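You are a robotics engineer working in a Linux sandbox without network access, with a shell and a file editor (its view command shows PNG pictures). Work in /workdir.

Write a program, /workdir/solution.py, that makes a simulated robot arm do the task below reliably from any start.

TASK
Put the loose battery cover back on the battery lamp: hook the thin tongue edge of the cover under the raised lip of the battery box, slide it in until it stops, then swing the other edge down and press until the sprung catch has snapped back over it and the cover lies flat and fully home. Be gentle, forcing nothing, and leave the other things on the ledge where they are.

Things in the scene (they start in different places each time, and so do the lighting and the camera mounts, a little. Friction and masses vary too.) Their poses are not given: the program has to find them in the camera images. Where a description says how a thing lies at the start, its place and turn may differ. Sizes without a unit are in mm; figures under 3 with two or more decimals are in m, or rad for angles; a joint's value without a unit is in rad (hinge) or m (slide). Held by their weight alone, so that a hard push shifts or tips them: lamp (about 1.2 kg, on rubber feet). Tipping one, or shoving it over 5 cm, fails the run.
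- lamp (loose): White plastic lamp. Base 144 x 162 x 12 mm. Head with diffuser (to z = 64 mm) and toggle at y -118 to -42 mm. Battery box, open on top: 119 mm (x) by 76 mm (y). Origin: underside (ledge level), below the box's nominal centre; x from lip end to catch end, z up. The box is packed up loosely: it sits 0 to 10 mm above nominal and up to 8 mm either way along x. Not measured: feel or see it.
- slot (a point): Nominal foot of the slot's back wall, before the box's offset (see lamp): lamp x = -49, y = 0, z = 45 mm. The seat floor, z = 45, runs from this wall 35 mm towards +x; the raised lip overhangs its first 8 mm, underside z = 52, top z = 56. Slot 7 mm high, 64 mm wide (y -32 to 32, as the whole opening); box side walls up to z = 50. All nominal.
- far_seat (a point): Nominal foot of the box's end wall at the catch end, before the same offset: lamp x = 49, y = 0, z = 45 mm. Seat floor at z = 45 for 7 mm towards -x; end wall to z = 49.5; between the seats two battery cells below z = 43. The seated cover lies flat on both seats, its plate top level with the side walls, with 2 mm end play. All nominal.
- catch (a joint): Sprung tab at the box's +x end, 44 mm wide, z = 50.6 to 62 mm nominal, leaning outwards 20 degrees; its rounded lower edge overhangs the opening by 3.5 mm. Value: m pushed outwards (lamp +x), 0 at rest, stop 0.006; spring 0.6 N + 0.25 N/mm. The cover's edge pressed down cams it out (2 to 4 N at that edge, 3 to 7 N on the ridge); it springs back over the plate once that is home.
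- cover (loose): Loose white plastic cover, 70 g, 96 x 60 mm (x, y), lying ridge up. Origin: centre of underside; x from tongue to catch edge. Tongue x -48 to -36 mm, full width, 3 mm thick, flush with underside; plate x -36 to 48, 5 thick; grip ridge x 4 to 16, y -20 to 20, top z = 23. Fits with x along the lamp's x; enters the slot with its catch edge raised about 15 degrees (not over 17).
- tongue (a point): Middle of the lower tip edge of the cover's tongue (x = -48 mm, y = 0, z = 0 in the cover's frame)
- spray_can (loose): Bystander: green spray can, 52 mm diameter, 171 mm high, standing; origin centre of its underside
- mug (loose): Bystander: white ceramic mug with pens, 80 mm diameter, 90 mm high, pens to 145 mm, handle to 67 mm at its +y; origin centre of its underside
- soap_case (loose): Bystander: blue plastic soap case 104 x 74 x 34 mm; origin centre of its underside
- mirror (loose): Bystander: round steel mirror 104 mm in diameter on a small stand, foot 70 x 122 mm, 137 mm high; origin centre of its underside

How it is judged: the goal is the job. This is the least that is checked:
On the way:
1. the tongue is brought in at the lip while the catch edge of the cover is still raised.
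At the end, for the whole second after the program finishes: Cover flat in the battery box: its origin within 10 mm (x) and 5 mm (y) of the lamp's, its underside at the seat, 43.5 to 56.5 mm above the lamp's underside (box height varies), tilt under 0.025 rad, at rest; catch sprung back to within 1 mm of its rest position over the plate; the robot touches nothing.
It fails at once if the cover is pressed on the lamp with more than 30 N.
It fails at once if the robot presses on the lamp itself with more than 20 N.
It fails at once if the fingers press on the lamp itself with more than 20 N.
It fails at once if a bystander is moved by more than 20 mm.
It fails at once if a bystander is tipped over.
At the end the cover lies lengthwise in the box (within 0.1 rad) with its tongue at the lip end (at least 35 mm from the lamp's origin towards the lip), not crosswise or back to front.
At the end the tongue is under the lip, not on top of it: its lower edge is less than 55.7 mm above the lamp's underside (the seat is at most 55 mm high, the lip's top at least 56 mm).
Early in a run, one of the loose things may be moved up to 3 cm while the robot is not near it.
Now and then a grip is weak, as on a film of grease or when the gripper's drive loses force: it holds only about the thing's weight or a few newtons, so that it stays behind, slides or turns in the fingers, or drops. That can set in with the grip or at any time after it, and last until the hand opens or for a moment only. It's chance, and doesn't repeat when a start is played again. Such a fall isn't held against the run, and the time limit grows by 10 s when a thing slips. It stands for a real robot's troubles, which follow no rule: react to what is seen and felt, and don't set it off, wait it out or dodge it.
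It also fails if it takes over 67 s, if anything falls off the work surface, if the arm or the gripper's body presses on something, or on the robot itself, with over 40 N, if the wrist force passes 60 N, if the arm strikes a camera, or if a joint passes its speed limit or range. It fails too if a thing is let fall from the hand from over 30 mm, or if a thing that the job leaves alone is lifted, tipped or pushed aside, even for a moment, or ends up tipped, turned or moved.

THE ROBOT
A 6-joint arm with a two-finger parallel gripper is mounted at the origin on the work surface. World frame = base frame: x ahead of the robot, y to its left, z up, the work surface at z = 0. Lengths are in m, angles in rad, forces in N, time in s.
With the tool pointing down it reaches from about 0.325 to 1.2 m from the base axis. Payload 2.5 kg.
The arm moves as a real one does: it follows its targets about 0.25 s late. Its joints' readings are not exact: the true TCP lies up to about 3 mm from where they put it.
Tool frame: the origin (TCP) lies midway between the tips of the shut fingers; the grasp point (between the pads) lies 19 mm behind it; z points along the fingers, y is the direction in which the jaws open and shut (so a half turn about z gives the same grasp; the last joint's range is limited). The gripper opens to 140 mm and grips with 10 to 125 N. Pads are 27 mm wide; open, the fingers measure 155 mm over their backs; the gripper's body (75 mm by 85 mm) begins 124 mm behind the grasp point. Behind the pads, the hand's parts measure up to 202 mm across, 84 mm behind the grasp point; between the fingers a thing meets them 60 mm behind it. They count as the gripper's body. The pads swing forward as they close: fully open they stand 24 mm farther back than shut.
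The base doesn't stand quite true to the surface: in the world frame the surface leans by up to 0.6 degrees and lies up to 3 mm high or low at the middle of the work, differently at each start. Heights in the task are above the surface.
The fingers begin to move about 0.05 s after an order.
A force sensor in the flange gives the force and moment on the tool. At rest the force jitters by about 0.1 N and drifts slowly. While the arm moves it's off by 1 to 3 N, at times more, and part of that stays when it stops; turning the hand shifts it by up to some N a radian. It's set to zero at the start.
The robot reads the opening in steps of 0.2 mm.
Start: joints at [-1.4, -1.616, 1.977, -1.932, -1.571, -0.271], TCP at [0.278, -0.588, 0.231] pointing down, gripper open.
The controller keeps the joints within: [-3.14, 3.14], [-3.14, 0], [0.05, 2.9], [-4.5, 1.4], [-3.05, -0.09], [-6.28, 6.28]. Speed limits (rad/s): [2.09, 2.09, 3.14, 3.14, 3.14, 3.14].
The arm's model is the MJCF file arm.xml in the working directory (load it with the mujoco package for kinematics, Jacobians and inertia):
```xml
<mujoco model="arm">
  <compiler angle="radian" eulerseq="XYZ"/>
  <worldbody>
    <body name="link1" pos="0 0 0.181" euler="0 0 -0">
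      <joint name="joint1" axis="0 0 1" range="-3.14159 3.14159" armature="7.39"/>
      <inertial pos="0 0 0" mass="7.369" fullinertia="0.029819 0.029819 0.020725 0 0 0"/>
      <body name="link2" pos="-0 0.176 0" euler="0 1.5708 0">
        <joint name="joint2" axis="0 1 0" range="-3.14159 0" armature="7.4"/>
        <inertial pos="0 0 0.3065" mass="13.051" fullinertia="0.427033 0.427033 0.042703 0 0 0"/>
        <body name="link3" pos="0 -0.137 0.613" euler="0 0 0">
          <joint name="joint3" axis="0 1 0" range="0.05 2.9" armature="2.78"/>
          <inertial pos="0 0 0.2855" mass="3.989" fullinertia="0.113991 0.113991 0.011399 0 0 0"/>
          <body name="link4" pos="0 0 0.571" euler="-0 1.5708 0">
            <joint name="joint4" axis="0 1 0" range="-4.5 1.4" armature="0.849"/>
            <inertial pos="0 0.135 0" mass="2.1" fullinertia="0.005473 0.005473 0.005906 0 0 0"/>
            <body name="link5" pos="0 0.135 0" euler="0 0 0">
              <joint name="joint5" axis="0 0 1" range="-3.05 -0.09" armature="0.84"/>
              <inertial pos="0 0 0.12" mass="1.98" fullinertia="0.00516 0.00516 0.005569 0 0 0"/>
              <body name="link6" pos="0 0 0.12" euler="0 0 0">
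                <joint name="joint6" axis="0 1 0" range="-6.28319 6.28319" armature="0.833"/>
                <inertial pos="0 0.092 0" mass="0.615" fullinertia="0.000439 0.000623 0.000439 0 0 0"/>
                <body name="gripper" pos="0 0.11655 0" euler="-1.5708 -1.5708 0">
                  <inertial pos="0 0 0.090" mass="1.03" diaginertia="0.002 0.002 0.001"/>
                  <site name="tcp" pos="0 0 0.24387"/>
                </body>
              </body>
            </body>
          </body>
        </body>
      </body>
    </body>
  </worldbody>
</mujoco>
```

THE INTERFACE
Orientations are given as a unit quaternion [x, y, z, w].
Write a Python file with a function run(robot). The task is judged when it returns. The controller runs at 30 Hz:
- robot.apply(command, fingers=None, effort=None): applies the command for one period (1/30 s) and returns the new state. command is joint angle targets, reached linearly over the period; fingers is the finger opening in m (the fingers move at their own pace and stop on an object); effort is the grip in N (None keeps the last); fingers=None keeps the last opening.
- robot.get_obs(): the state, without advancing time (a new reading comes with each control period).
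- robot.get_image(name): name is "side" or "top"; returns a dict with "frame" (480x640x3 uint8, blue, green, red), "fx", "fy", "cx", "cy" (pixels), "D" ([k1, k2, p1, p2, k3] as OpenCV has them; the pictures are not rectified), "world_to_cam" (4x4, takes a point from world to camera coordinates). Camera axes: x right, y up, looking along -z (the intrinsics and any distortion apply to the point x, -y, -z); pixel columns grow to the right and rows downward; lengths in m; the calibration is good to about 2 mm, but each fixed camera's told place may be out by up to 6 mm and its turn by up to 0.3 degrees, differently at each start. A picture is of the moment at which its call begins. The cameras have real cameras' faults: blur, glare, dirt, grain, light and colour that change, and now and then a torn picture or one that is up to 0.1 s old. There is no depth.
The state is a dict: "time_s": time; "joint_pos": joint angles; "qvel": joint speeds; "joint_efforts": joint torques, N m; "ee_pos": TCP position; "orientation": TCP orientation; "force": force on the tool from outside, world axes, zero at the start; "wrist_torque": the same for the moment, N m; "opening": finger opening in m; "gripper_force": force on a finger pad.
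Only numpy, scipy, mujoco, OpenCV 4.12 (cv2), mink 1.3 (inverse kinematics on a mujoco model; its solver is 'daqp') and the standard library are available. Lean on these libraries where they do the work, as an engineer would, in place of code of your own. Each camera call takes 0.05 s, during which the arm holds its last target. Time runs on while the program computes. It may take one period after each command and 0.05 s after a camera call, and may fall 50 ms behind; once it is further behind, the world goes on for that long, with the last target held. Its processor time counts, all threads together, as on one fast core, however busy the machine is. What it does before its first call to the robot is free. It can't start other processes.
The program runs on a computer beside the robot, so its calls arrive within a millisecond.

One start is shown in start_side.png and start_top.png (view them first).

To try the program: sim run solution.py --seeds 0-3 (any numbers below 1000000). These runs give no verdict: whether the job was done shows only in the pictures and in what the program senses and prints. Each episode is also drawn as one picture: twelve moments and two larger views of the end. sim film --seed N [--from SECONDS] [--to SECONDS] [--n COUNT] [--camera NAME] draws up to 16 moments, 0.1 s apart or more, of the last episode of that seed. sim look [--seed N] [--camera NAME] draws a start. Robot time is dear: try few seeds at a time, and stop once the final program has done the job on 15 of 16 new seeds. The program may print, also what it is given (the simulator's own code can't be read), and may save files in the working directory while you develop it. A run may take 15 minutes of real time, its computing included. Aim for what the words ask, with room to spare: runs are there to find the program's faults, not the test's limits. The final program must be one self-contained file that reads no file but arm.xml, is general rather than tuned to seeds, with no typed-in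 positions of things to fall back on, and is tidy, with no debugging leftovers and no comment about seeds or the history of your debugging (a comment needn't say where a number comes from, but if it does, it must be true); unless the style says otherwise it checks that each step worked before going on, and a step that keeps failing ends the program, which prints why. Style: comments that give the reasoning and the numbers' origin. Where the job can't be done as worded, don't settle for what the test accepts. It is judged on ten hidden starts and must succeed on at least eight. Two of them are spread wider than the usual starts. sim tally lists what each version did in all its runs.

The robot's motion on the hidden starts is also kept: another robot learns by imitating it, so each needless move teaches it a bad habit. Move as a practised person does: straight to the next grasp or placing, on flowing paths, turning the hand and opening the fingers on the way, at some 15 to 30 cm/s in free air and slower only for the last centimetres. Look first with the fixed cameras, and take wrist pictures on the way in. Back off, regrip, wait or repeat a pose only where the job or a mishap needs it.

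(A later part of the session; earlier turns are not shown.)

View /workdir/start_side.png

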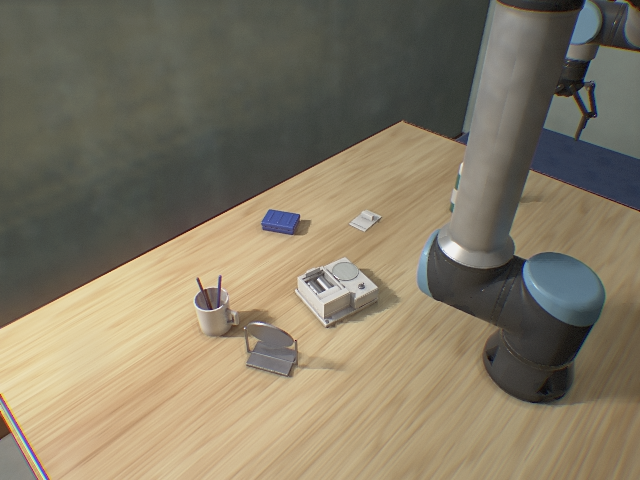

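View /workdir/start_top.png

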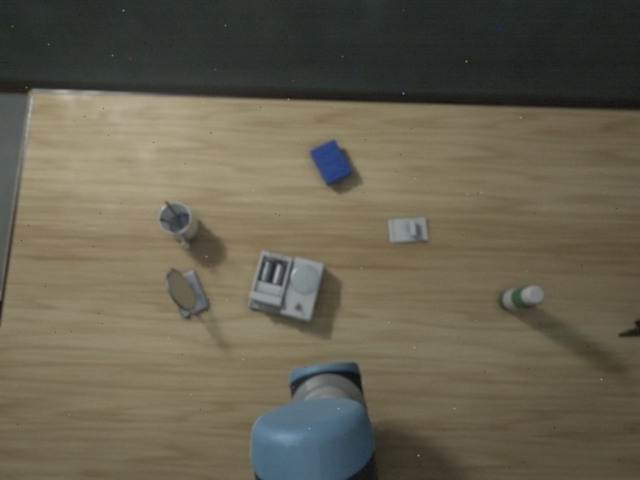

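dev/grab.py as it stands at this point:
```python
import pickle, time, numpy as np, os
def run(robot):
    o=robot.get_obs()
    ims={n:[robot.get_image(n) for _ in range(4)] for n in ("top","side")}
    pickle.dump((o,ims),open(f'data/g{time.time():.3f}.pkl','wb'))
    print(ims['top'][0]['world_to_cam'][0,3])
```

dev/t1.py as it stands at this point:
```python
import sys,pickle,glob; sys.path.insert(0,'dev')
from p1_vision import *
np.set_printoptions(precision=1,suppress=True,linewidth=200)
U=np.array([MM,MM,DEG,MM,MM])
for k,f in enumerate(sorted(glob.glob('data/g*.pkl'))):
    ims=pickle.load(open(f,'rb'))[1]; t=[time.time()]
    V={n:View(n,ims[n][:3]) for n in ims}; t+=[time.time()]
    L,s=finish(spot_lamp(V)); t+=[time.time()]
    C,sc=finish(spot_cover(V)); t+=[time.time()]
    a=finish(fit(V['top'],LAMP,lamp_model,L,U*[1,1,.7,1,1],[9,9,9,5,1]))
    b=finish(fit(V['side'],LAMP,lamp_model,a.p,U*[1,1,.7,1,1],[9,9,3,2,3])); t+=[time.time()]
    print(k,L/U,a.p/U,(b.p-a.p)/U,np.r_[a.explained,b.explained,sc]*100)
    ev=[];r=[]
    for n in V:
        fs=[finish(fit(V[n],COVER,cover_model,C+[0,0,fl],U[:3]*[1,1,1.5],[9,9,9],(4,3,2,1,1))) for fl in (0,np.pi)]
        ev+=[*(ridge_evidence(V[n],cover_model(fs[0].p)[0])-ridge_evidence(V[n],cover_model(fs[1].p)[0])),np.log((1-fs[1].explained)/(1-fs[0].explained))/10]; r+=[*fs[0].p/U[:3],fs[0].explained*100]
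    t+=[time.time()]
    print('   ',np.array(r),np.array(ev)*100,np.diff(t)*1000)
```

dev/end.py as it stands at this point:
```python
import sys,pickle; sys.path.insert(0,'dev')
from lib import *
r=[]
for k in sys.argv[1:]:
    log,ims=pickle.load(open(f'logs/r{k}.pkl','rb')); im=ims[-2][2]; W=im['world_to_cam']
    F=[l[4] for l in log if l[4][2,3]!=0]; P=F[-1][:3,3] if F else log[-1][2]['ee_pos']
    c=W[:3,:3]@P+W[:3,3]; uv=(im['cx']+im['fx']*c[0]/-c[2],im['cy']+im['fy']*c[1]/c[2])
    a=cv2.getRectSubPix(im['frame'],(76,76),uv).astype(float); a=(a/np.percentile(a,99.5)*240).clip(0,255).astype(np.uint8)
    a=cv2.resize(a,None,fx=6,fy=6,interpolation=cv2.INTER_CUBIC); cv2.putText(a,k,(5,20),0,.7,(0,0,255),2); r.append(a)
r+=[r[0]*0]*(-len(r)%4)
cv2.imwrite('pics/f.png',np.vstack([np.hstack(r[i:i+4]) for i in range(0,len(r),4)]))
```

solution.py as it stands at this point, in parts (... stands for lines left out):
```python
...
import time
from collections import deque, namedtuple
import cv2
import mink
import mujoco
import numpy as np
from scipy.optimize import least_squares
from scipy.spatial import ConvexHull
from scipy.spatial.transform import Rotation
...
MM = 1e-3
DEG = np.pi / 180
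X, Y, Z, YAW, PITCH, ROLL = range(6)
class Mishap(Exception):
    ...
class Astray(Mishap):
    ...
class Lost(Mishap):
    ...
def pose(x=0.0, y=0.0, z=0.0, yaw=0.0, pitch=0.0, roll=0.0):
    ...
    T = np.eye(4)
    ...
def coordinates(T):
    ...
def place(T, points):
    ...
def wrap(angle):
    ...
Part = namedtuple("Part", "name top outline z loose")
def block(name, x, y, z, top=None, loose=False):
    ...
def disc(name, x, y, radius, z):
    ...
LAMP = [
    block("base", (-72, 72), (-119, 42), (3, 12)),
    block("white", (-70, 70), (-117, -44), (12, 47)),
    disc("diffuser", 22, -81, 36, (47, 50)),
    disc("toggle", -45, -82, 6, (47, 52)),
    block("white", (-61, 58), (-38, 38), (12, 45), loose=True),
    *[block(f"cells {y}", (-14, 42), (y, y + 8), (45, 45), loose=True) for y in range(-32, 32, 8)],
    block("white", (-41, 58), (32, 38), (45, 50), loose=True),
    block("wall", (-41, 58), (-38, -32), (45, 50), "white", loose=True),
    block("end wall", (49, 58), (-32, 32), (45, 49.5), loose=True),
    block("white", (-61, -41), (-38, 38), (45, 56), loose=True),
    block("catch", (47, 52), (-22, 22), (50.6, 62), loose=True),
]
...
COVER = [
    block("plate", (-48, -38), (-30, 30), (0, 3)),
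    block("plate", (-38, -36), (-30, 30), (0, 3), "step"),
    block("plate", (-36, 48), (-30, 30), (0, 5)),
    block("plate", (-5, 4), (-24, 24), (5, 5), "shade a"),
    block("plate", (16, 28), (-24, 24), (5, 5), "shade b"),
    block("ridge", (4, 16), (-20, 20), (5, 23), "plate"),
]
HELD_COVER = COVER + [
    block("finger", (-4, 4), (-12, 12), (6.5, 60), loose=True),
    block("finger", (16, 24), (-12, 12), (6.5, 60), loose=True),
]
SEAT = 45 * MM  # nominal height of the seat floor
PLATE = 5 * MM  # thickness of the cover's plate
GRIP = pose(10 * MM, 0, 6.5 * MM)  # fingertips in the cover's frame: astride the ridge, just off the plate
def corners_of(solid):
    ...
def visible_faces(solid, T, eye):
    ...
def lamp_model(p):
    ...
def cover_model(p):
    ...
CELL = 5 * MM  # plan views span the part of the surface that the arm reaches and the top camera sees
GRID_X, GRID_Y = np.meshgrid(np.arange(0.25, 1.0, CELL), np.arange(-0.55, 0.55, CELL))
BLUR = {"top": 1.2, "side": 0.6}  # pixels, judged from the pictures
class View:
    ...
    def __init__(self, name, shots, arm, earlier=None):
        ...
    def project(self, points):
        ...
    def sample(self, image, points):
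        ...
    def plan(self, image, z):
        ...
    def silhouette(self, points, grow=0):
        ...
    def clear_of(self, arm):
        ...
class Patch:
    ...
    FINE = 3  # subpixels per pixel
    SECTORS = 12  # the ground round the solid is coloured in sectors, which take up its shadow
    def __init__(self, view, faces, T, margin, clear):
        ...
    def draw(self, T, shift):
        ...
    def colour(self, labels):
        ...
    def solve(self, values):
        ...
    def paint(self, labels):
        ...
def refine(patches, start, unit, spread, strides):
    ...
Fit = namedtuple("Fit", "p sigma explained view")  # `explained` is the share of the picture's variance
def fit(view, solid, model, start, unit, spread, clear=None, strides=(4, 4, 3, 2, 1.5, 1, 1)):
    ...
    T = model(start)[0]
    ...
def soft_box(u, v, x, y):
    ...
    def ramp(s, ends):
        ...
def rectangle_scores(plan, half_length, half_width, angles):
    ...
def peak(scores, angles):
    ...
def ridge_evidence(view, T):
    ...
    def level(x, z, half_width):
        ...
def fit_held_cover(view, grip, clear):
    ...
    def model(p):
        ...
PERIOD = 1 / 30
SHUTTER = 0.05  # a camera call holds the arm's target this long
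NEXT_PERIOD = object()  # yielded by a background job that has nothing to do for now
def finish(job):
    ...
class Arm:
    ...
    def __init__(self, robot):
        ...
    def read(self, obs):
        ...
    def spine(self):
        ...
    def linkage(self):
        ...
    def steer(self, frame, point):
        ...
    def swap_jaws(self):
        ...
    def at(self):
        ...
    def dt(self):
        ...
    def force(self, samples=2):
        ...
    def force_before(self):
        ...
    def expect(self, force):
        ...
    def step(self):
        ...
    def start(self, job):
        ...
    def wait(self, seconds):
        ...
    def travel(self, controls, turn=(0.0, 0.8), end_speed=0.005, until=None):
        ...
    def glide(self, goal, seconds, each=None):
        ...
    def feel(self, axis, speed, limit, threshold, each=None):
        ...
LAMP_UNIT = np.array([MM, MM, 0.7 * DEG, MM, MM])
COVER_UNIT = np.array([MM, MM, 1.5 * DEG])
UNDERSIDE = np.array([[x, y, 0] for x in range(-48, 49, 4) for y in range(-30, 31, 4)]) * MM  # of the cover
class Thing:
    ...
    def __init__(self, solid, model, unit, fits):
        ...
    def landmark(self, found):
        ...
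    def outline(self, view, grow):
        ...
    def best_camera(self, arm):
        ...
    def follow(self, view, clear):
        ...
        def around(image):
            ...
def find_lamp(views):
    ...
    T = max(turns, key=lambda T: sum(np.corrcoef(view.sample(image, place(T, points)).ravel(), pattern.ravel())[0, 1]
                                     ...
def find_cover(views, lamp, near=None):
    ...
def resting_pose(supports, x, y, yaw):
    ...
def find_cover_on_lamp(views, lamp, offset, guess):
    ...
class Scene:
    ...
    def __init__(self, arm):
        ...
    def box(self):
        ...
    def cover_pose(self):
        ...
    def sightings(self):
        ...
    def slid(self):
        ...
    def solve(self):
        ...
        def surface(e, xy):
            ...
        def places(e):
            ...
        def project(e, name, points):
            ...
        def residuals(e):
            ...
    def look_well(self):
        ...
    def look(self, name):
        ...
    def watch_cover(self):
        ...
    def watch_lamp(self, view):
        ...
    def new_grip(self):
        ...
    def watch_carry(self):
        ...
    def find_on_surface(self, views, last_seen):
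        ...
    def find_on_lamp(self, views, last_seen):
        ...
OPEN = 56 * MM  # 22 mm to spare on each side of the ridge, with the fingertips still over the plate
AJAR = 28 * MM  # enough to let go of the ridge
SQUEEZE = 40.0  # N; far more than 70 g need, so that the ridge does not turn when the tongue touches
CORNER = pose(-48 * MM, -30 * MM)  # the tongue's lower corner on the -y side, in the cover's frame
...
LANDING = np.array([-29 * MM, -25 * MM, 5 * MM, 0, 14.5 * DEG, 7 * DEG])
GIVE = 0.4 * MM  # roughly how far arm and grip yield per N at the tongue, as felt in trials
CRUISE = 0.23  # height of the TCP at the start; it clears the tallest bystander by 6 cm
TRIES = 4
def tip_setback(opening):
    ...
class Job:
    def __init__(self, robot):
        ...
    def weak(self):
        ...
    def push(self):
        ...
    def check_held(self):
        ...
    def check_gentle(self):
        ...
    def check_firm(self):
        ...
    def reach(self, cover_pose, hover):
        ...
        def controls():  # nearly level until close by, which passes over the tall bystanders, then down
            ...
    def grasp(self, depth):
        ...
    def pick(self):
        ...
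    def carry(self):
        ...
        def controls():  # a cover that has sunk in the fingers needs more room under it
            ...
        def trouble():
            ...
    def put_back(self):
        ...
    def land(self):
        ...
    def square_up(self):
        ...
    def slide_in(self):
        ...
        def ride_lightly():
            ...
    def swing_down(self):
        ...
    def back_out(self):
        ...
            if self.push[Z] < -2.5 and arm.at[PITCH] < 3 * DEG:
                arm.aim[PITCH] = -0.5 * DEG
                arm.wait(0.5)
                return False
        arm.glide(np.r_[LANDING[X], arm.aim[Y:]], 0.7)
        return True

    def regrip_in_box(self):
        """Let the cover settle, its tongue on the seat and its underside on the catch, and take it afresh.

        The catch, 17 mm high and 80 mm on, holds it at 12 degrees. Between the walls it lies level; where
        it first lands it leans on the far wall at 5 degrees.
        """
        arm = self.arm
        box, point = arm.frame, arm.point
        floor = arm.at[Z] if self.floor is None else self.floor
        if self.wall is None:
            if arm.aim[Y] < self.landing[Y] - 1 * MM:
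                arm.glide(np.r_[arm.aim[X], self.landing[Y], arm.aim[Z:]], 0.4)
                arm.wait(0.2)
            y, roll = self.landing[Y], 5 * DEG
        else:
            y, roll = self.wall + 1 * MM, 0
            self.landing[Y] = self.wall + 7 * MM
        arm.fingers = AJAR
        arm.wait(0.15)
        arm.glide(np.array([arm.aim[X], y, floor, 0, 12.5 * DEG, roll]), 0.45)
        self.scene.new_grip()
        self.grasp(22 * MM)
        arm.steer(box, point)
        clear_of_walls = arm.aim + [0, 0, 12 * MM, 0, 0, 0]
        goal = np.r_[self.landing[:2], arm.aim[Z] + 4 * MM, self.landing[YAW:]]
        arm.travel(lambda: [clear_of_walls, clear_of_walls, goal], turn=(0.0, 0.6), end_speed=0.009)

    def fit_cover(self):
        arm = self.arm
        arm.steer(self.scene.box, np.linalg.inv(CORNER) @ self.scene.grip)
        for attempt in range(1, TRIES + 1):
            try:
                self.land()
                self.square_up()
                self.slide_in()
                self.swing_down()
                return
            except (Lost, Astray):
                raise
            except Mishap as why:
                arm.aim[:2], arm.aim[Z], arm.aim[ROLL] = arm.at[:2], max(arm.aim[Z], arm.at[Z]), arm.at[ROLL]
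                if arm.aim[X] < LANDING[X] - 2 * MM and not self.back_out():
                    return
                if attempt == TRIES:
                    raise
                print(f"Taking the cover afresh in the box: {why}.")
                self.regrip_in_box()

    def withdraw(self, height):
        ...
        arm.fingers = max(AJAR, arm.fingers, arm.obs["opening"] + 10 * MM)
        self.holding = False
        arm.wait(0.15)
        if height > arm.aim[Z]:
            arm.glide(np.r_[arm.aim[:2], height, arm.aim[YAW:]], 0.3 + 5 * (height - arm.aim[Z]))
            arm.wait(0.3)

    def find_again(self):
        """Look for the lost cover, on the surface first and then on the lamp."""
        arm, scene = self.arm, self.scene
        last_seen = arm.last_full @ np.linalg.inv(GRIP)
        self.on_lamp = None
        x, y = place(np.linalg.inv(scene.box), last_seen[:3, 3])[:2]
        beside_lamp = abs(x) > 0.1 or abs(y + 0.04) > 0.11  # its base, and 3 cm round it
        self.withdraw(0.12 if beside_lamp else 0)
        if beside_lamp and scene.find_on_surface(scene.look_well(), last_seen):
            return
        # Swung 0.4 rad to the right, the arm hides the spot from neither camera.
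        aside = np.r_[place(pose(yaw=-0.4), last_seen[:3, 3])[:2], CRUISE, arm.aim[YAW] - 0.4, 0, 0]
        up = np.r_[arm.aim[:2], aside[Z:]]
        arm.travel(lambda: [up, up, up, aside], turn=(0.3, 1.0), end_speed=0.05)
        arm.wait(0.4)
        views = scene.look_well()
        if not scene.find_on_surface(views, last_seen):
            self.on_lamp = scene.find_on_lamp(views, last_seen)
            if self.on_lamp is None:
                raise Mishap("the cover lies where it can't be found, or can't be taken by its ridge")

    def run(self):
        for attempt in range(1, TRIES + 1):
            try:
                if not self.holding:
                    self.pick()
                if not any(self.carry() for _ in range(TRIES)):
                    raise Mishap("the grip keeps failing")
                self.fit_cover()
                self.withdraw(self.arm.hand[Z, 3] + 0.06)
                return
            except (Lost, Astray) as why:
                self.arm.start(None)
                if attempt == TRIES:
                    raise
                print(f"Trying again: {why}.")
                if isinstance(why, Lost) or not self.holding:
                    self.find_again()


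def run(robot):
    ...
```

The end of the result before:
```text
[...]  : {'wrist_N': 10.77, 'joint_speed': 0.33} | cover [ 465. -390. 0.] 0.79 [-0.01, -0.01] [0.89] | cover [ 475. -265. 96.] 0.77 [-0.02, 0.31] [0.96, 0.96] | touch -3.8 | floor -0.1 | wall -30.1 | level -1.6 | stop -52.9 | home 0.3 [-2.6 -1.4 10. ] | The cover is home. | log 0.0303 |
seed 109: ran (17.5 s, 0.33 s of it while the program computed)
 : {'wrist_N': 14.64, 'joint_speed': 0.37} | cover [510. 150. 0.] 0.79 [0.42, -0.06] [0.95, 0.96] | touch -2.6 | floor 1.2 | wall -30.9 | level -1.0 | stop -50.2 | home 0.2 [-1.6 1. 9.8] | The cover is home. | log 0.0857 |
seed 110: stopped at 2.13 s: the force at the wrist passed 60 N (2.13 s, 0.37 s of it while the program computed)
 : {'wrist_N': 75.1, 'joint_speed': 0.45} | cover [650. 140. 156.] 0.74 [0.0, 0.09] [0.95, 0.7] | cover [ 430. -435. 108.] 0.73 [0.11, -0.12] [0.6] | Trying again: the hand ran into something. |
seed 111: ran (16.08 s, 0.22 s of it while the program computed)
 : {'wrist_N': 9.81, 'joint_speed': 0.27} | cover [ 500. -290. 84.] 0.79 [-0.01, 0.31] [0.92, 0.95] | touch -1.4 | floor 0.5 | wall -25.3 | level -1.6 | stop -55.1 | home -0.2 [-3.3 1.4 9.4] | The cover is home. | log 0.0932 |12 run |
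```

```bash
cd /workdir; sed -i "s/^import pickle, time.*/&/" dev/grab.py; sim run dev/grab.py --seeds 110 >/dev/null; python - <<'E'
import pickle,glob,cv2,numpy as np
ims=pickle.load(open(sorted(glob.glob('data/g*.pkl'))[-1],'rb'))[1]
R=[np.hstack([ims['top'][0]['frame'],ims['side'][0]['frame'],ims['side'][1]['frame']])]
for k in('0.0608','0.0932'):
    log,i=pickle.load(open(f'logs/r{k}.pkl','rb')); R.append(np.hstack([i[0][2]['frame'],i[3][2]['frame'],i[-3][2]['frame']]))
cv2.imwrite('pics/f.png',np.vstack(R))
for k in('0.0608','0.0336','0.0398','0.0932'):
    log,i=pickle.load(open(f'logs/r{k}.pkl','rb'))
    w=[round(l[2]['time_s'],2) for l in log if 'carry' in l[0] and l[2]['gripper_force']<20]
    m=max(log,key=lambda l:np.linalg.norm(l[2]['force'])); print(k,w[:1],w[-1:],m[0],m[2]['time_s'],m[2]['force'])
E
```

View /workdir/pics/f.png

```text
0.0608 [7.12] [10.38] ['wait', 'grasp', 'put_back', 'carry'] 10.4167 [-8.06283476  2.24927141 21.78505666]
0.0336 [7.21] [10.61] ['wait', 'grasp', 'put_back', 'carry'] 10.6417 [-10.76018464  -9.23922708  20.25697317]
0.0398 [] [] ['wait', 'grasp', 'pick', 'run'] 5.7083 [-10.27388011   6.63485863  22.07941046]
0.0932 [] [] ['wait', 'withdraw', 'run', 'run'] 13.6833 [-10.06714248   1.69990192  10.14434669]
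```

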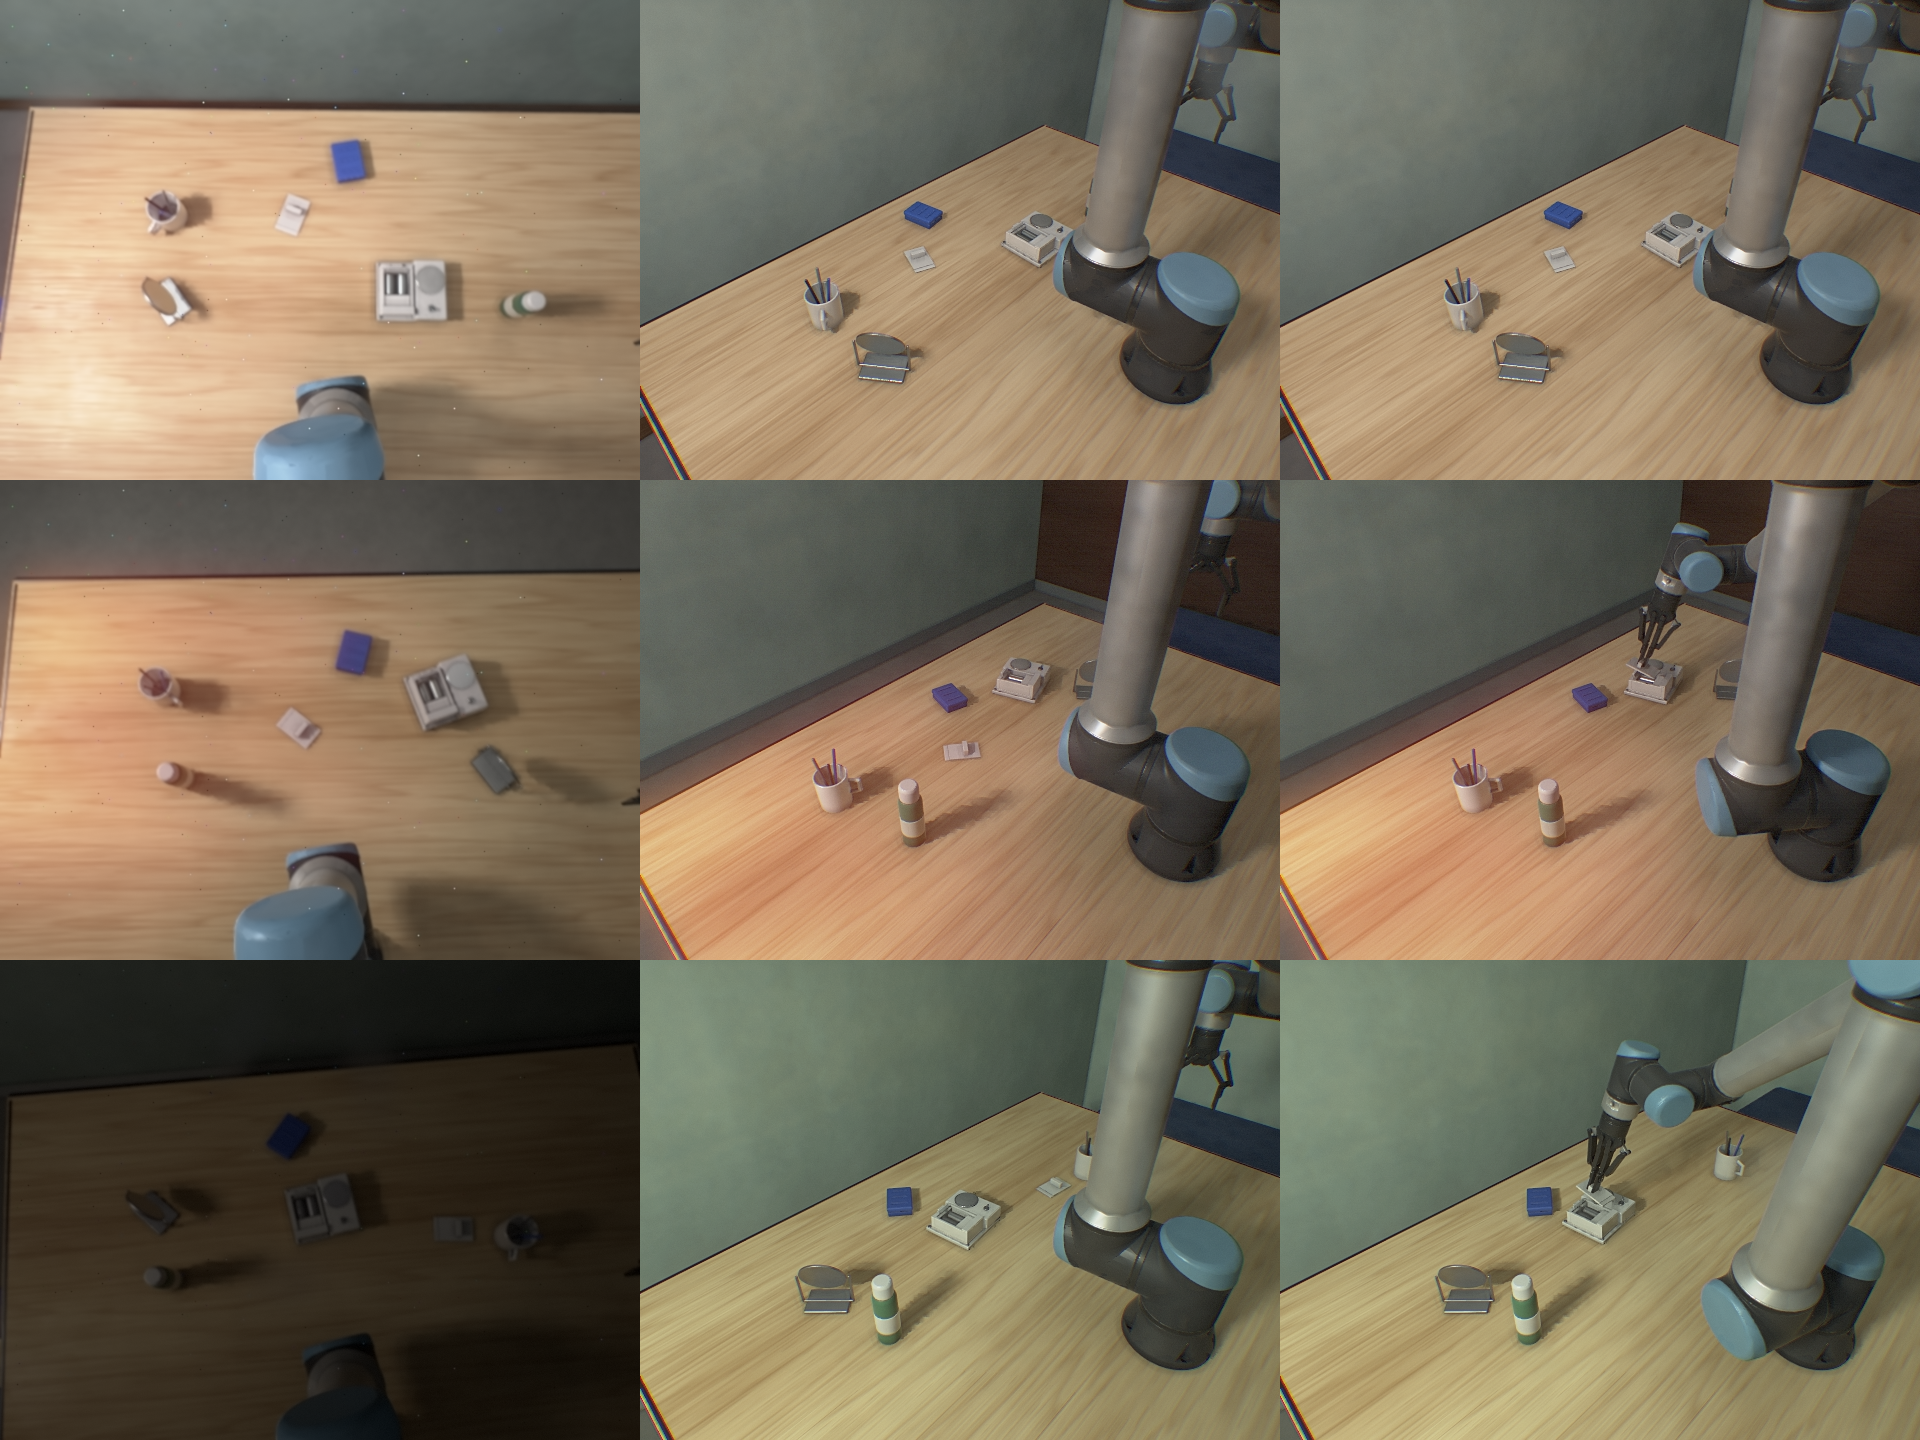

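```bash
cd /workdir; sim run dev/grab.py --seeds 200-229 >/dev/null; cat > dev/rp.py <<'E'
import sys,pickle,glob,io,contextlib; sys.path.insert(0,'dev')
from lib import *
np.set_printoptions(precision=1,suppress=True,linewidth=200,floatmode='fixed')
class Fake:
    def __init__(s,o,ims): s.o=o; s.ims=ims
    def get_obs(s): return s.o
    def get_image(s,n): return s.ims[n].pop(0)
def starts():
    seen={}
    for f in sorted(glob.glob('data/g*.pkl')):
        o,i=pickle.load(open(f,'rb')); seen['%.4f'%i['top'][0]['world_to_cam'][0,3]+f[-7:-4]]=(o,i)
    for f in sorted(glob.glob('logs/r*.pkl')):
        log,i=pickle.load(open(f,'rb'))
        if not any(k.startswith(f[6:-4]) for k in seen): seen[f[6:-4]]=(i[0][1],{n:[x[2] for x in i[:6] if x[0]==n] for n in BLUR})
    return seen
def tcp(o,tool):
    T=np.eye(4); T[:3,:3]=Rotation.from_quat(o['orientation']).as_matrix(); T[:3,3]=o['ee_pos']; return T@tool.T
def replay(f,verbose=False):
    log,ims=pickle.load(open(f,'rb'))
    A=Arm(Fake(ims[0][1],{n:[x[2] for x in ims[:6] if x[0]==n] for n in BLUR}))
    names=[set(l[0]) for l in log]
    if any(n&{'regrip_in_box','find_again','withdraw'} for n in names[:-40]) or not any('slide_in' in n for n in names): return
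    with contextlib.redirect_stdout(sys.stdout if verbose else io.StringIO()):
        S=Scene(A)
        g=[l for l in log if 'grasp' in l[0] and 'feel' in l[0] and 'pick' in l[0]][-1]; S.touches=[g[2]['ee_pos']+[0,0,2.5*MM-PLATE]]
        t0=[l for l in log if 'grasp' in l[0]][-1][2]['time_s']
        for n,o,im,tool in ims[6:-2]:
            A.tool=tool; A.read(o); A.shot=im
            if o['time_s']<g[2]['time_s']:
                v=View(n,[im],A,S.views[n]); finish(S.cover.follow(v,v.clear))
            elif o['time_s']>t0 and n=='side':
                j=S.watch_carry(); next(j)
                for r in j:
                    if isinstance(r,str): break
            elif o['time_s']>t0:
                v=View(n,[im],A,S.views[n]); finish(S.lamp.follow(v,v.clear))
    def corner(l): return coordinates(np.linalg.inv(S.box)@tcp(l[2],l[6])@np.linalg.inv(S.grip)@CORNER)/MM
    fl=[l for l in log if l[0][:2]==['feel','land']][-1]; st=[l for l in log if l[0][:2]==['feel','slide_in']][-1]
    sq=[l for l in log if l[0][:2]==['feel','square_up']]; w=min(sq,key=lambda l:l[3][1])
    return S,np.array([corner(st)[0]+48.7,corner(w)[1]+32,corner(fl)[2]+.7])
if __name__=='__main__':
    if len(sys.argv)>1:
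        for k in sys.argv[1:]: print(replay(f'logs/r{k}.pkl',True)[1])
    else:
        E=[]
        for f in sorted(glob.glob('logs/r*.pkl')):
            r=replay(f)
            if r:
                S,e=r; E.append(e); L=S.lamp.fits; C=S.cover.fits
                print(f[6:-4],e,'lamp d',(L['side'].p-L['top'].p)/[MM,MM,DEG,MM,MM],'dx dz',L['side'].p[3:]/MM,'cover d',(C['side'].p-C['top'].p)/[MM,MM,DEG] if len(C)>1 else 0,'%.2f %.2f'%(L['top'].explained,L['side'].explained),'hy %.1f'%(S.grip[1,3]/MM),S.lamp.moved[:2]/MM)
        print(np.mean(E,0),np.std(E,0))
E
export OMP_NUM_THREADS=1 OPENBLAS_NUM_THREADS=1; python dev/rp.py; python dev/rp.py 0.0932 0.0608
```

```text
0.0156 [-1.6 -0.7 -0.2] lamp d [ 4.8 -7.4 -0.4 -1.2  2.5] dx dz [-2.9  6.8] cover d [ 1.6 -2.7 -0.3] 0.90 0.91 hy -1.1 [0.0 0.0]
0.0303 [-4.0  1.5  0.8] lamp d [6.5 1.5 0.0 0.8 1.7] dx dz [4.1 4.6] cover d [ 3.8 11.0 -0.2] 0.95 0.82 hy 1.0 [0.0 0.0]
0.0336 [-2.0 -1.8 -2.9] lamp d [ 6.5  0.2 -0.4 -0.8  0.6] dx dz [-6.8  6.0] cover d [3.9 2.1 0.3] 0.91 0.88 hy 1.8 [  6.0 -24.5]
0.0392 [-1.9 -0.1  2.2] lamp d [-1.6 11.4  0.1  0.6 -3.4] dx dz [6.1 0.7] cover d [-1.4  7.1 -0.5] 0.93 0.79 hy 3.6 [0.0 0.0]
0.0398 [ 0.5 -2.0 -0.5] lamp d [-1.0 -0.3  0.8  1.7 -2.3] dx dz [7.3 1.1] cover d [0.4 0.5 0.1] 0.94 0.88 hy 4.2 [ -6.6 -20.9]
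0.0452 [-3.7 -3.3  2.5] lamp d [ 1.9  9.0 -0.4 -0.4  1.6] dx dz [-4.5  6.1] cover d [ 1.7 14.4  0.4] 0.88 0.78 hy 1.9 [-18.3   8.2]
0.0557 [-5.8 -0.2  1.7] lamp d [-10.0 -14.4  -0.1   1.1  -0.4] dx dz [-0.3  3.2] cover d [ -6.8 -12.3   0.7] 0.93 0.85 hy 3.7 [ -3.8 -18.3]
0.0572 [-0.7  0.1 -1.7] lamp d [ -4.5 -12.3   0.0   1.1  -3.3] dx dz [-2.3  0.7] cover d [-4.4 -8.4 -0.1] 0.95 0.90 hy 2.5 [0.0 0.0]
0.0608 [-0.1 -7.3 -5.1] lamp d [-3.2 -2.0 -0.4 -0.6  0.5] dx dz [-1.5  6.4] cover d [-5.5 -1.9 -0.4] 0.89 0.84 hy -8.3 [15.9 20.6]
0.0857 [-1.5  1.1  1.9] lamp d [ 0.8 13.0 -0.6  1.0  4.2] dx dz [8.3 9.2] cover d [-0.8 14.2 -0.3] 0.85 0.85 hy -3.2 [28.2  6.9]
0.0932 [-6.4  6.7  1.2] lamp d [11.7 -0.5  0.1  0.5 -1.4] dx dz [-3.1  3.3] cover d [12.7  1.3  0.2] 0.91 0.91 hy 2.7 [25.6 -7.4]
0.0954 [-5.2 -1.8  1.2] lamp d [ 0.6  4.1 -0.1  0.6  0.9] dx dz [4.4 4.9] cover d [-0.7  8.9 -0.7] 0.93 0.83 hy 6.3 [ 9.7 27.2]
[-2.7 -0.6  0.1] [2.2 3.1 2.2]
   cover [ 500.0 -290.0   84.0] 0.79 [-0.01, 0.31] [0.92, 0.95]
   held 4.4 [-3.0 -5.9  2.1  2.6  0.3] 0.92
   follow side [-5 -5] [25.5 -7.3 -0.1] 0.9 0.91
   held 4.8 [-2.8 -5.3  1.8  2.8 -0.5] 0.88
   follow side [-5 -5] [25.6 -7.3 -0.1] 0.9 0.91
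   held 5.3 [ 2.1 -6.4  3.4  2.6 -0.6] 0.9
   follow side [-5 -5] [25.6 -7.4 -0.0] 0.9 0.91
   held 6.0 [-2.4 -5.2  3.0 -0.0  0.0] 0.93
   follow side [-5 -5] [25.8 -7.5 -0.1] 0.9 0.91
   held 6.6 [-0.7 -7.0  2.9 -0.5 -0.7] 0.9
   follow side [-5 -5] [25.4 -7.2 -0.5] 0.91 0.91
[-6.4  6.7  1.2]
   cover [ 435.0 -370.0   36.0] 0.86 [0.0, -0.01] [0.87]
   cover [540.0 105.0  48.0] 0.86 [0.03, 0.38] [0.9, 0.92]
   held 10.7 [-2.1  2.7 -5.1 -0.5  0.0] 0.72
   follow top [-9 -6] [15.8 20.4 -0.3] 0.88 0.89
   held 11.2 [ -1.8   3.1 -10.0   1.6   1.5] 0.79
   follow side [-8  1] [15.7 20.7 -0.1] 0.83 0.84
   held 11.9 [-1.0  2.2 -8.8  0.8  0.6] 0.89
   follow side [-8  1] [16.0 20.9 -0.3] 0.79 0.84
   held 12.4 [-1.4  1.9 -7.0  3.1 -0.9] 0.95
   follow side [-8  1] [16.0 20.8  0.1] 0.77 0.84
   held 13.0 [  1.1   1.8 -10.8   0.6   0.1] 0.86
   follow side [-8  1] [16.2 20.0  0.1] 0.83 0.84
[-0.1 -7.3 -5.1]
```

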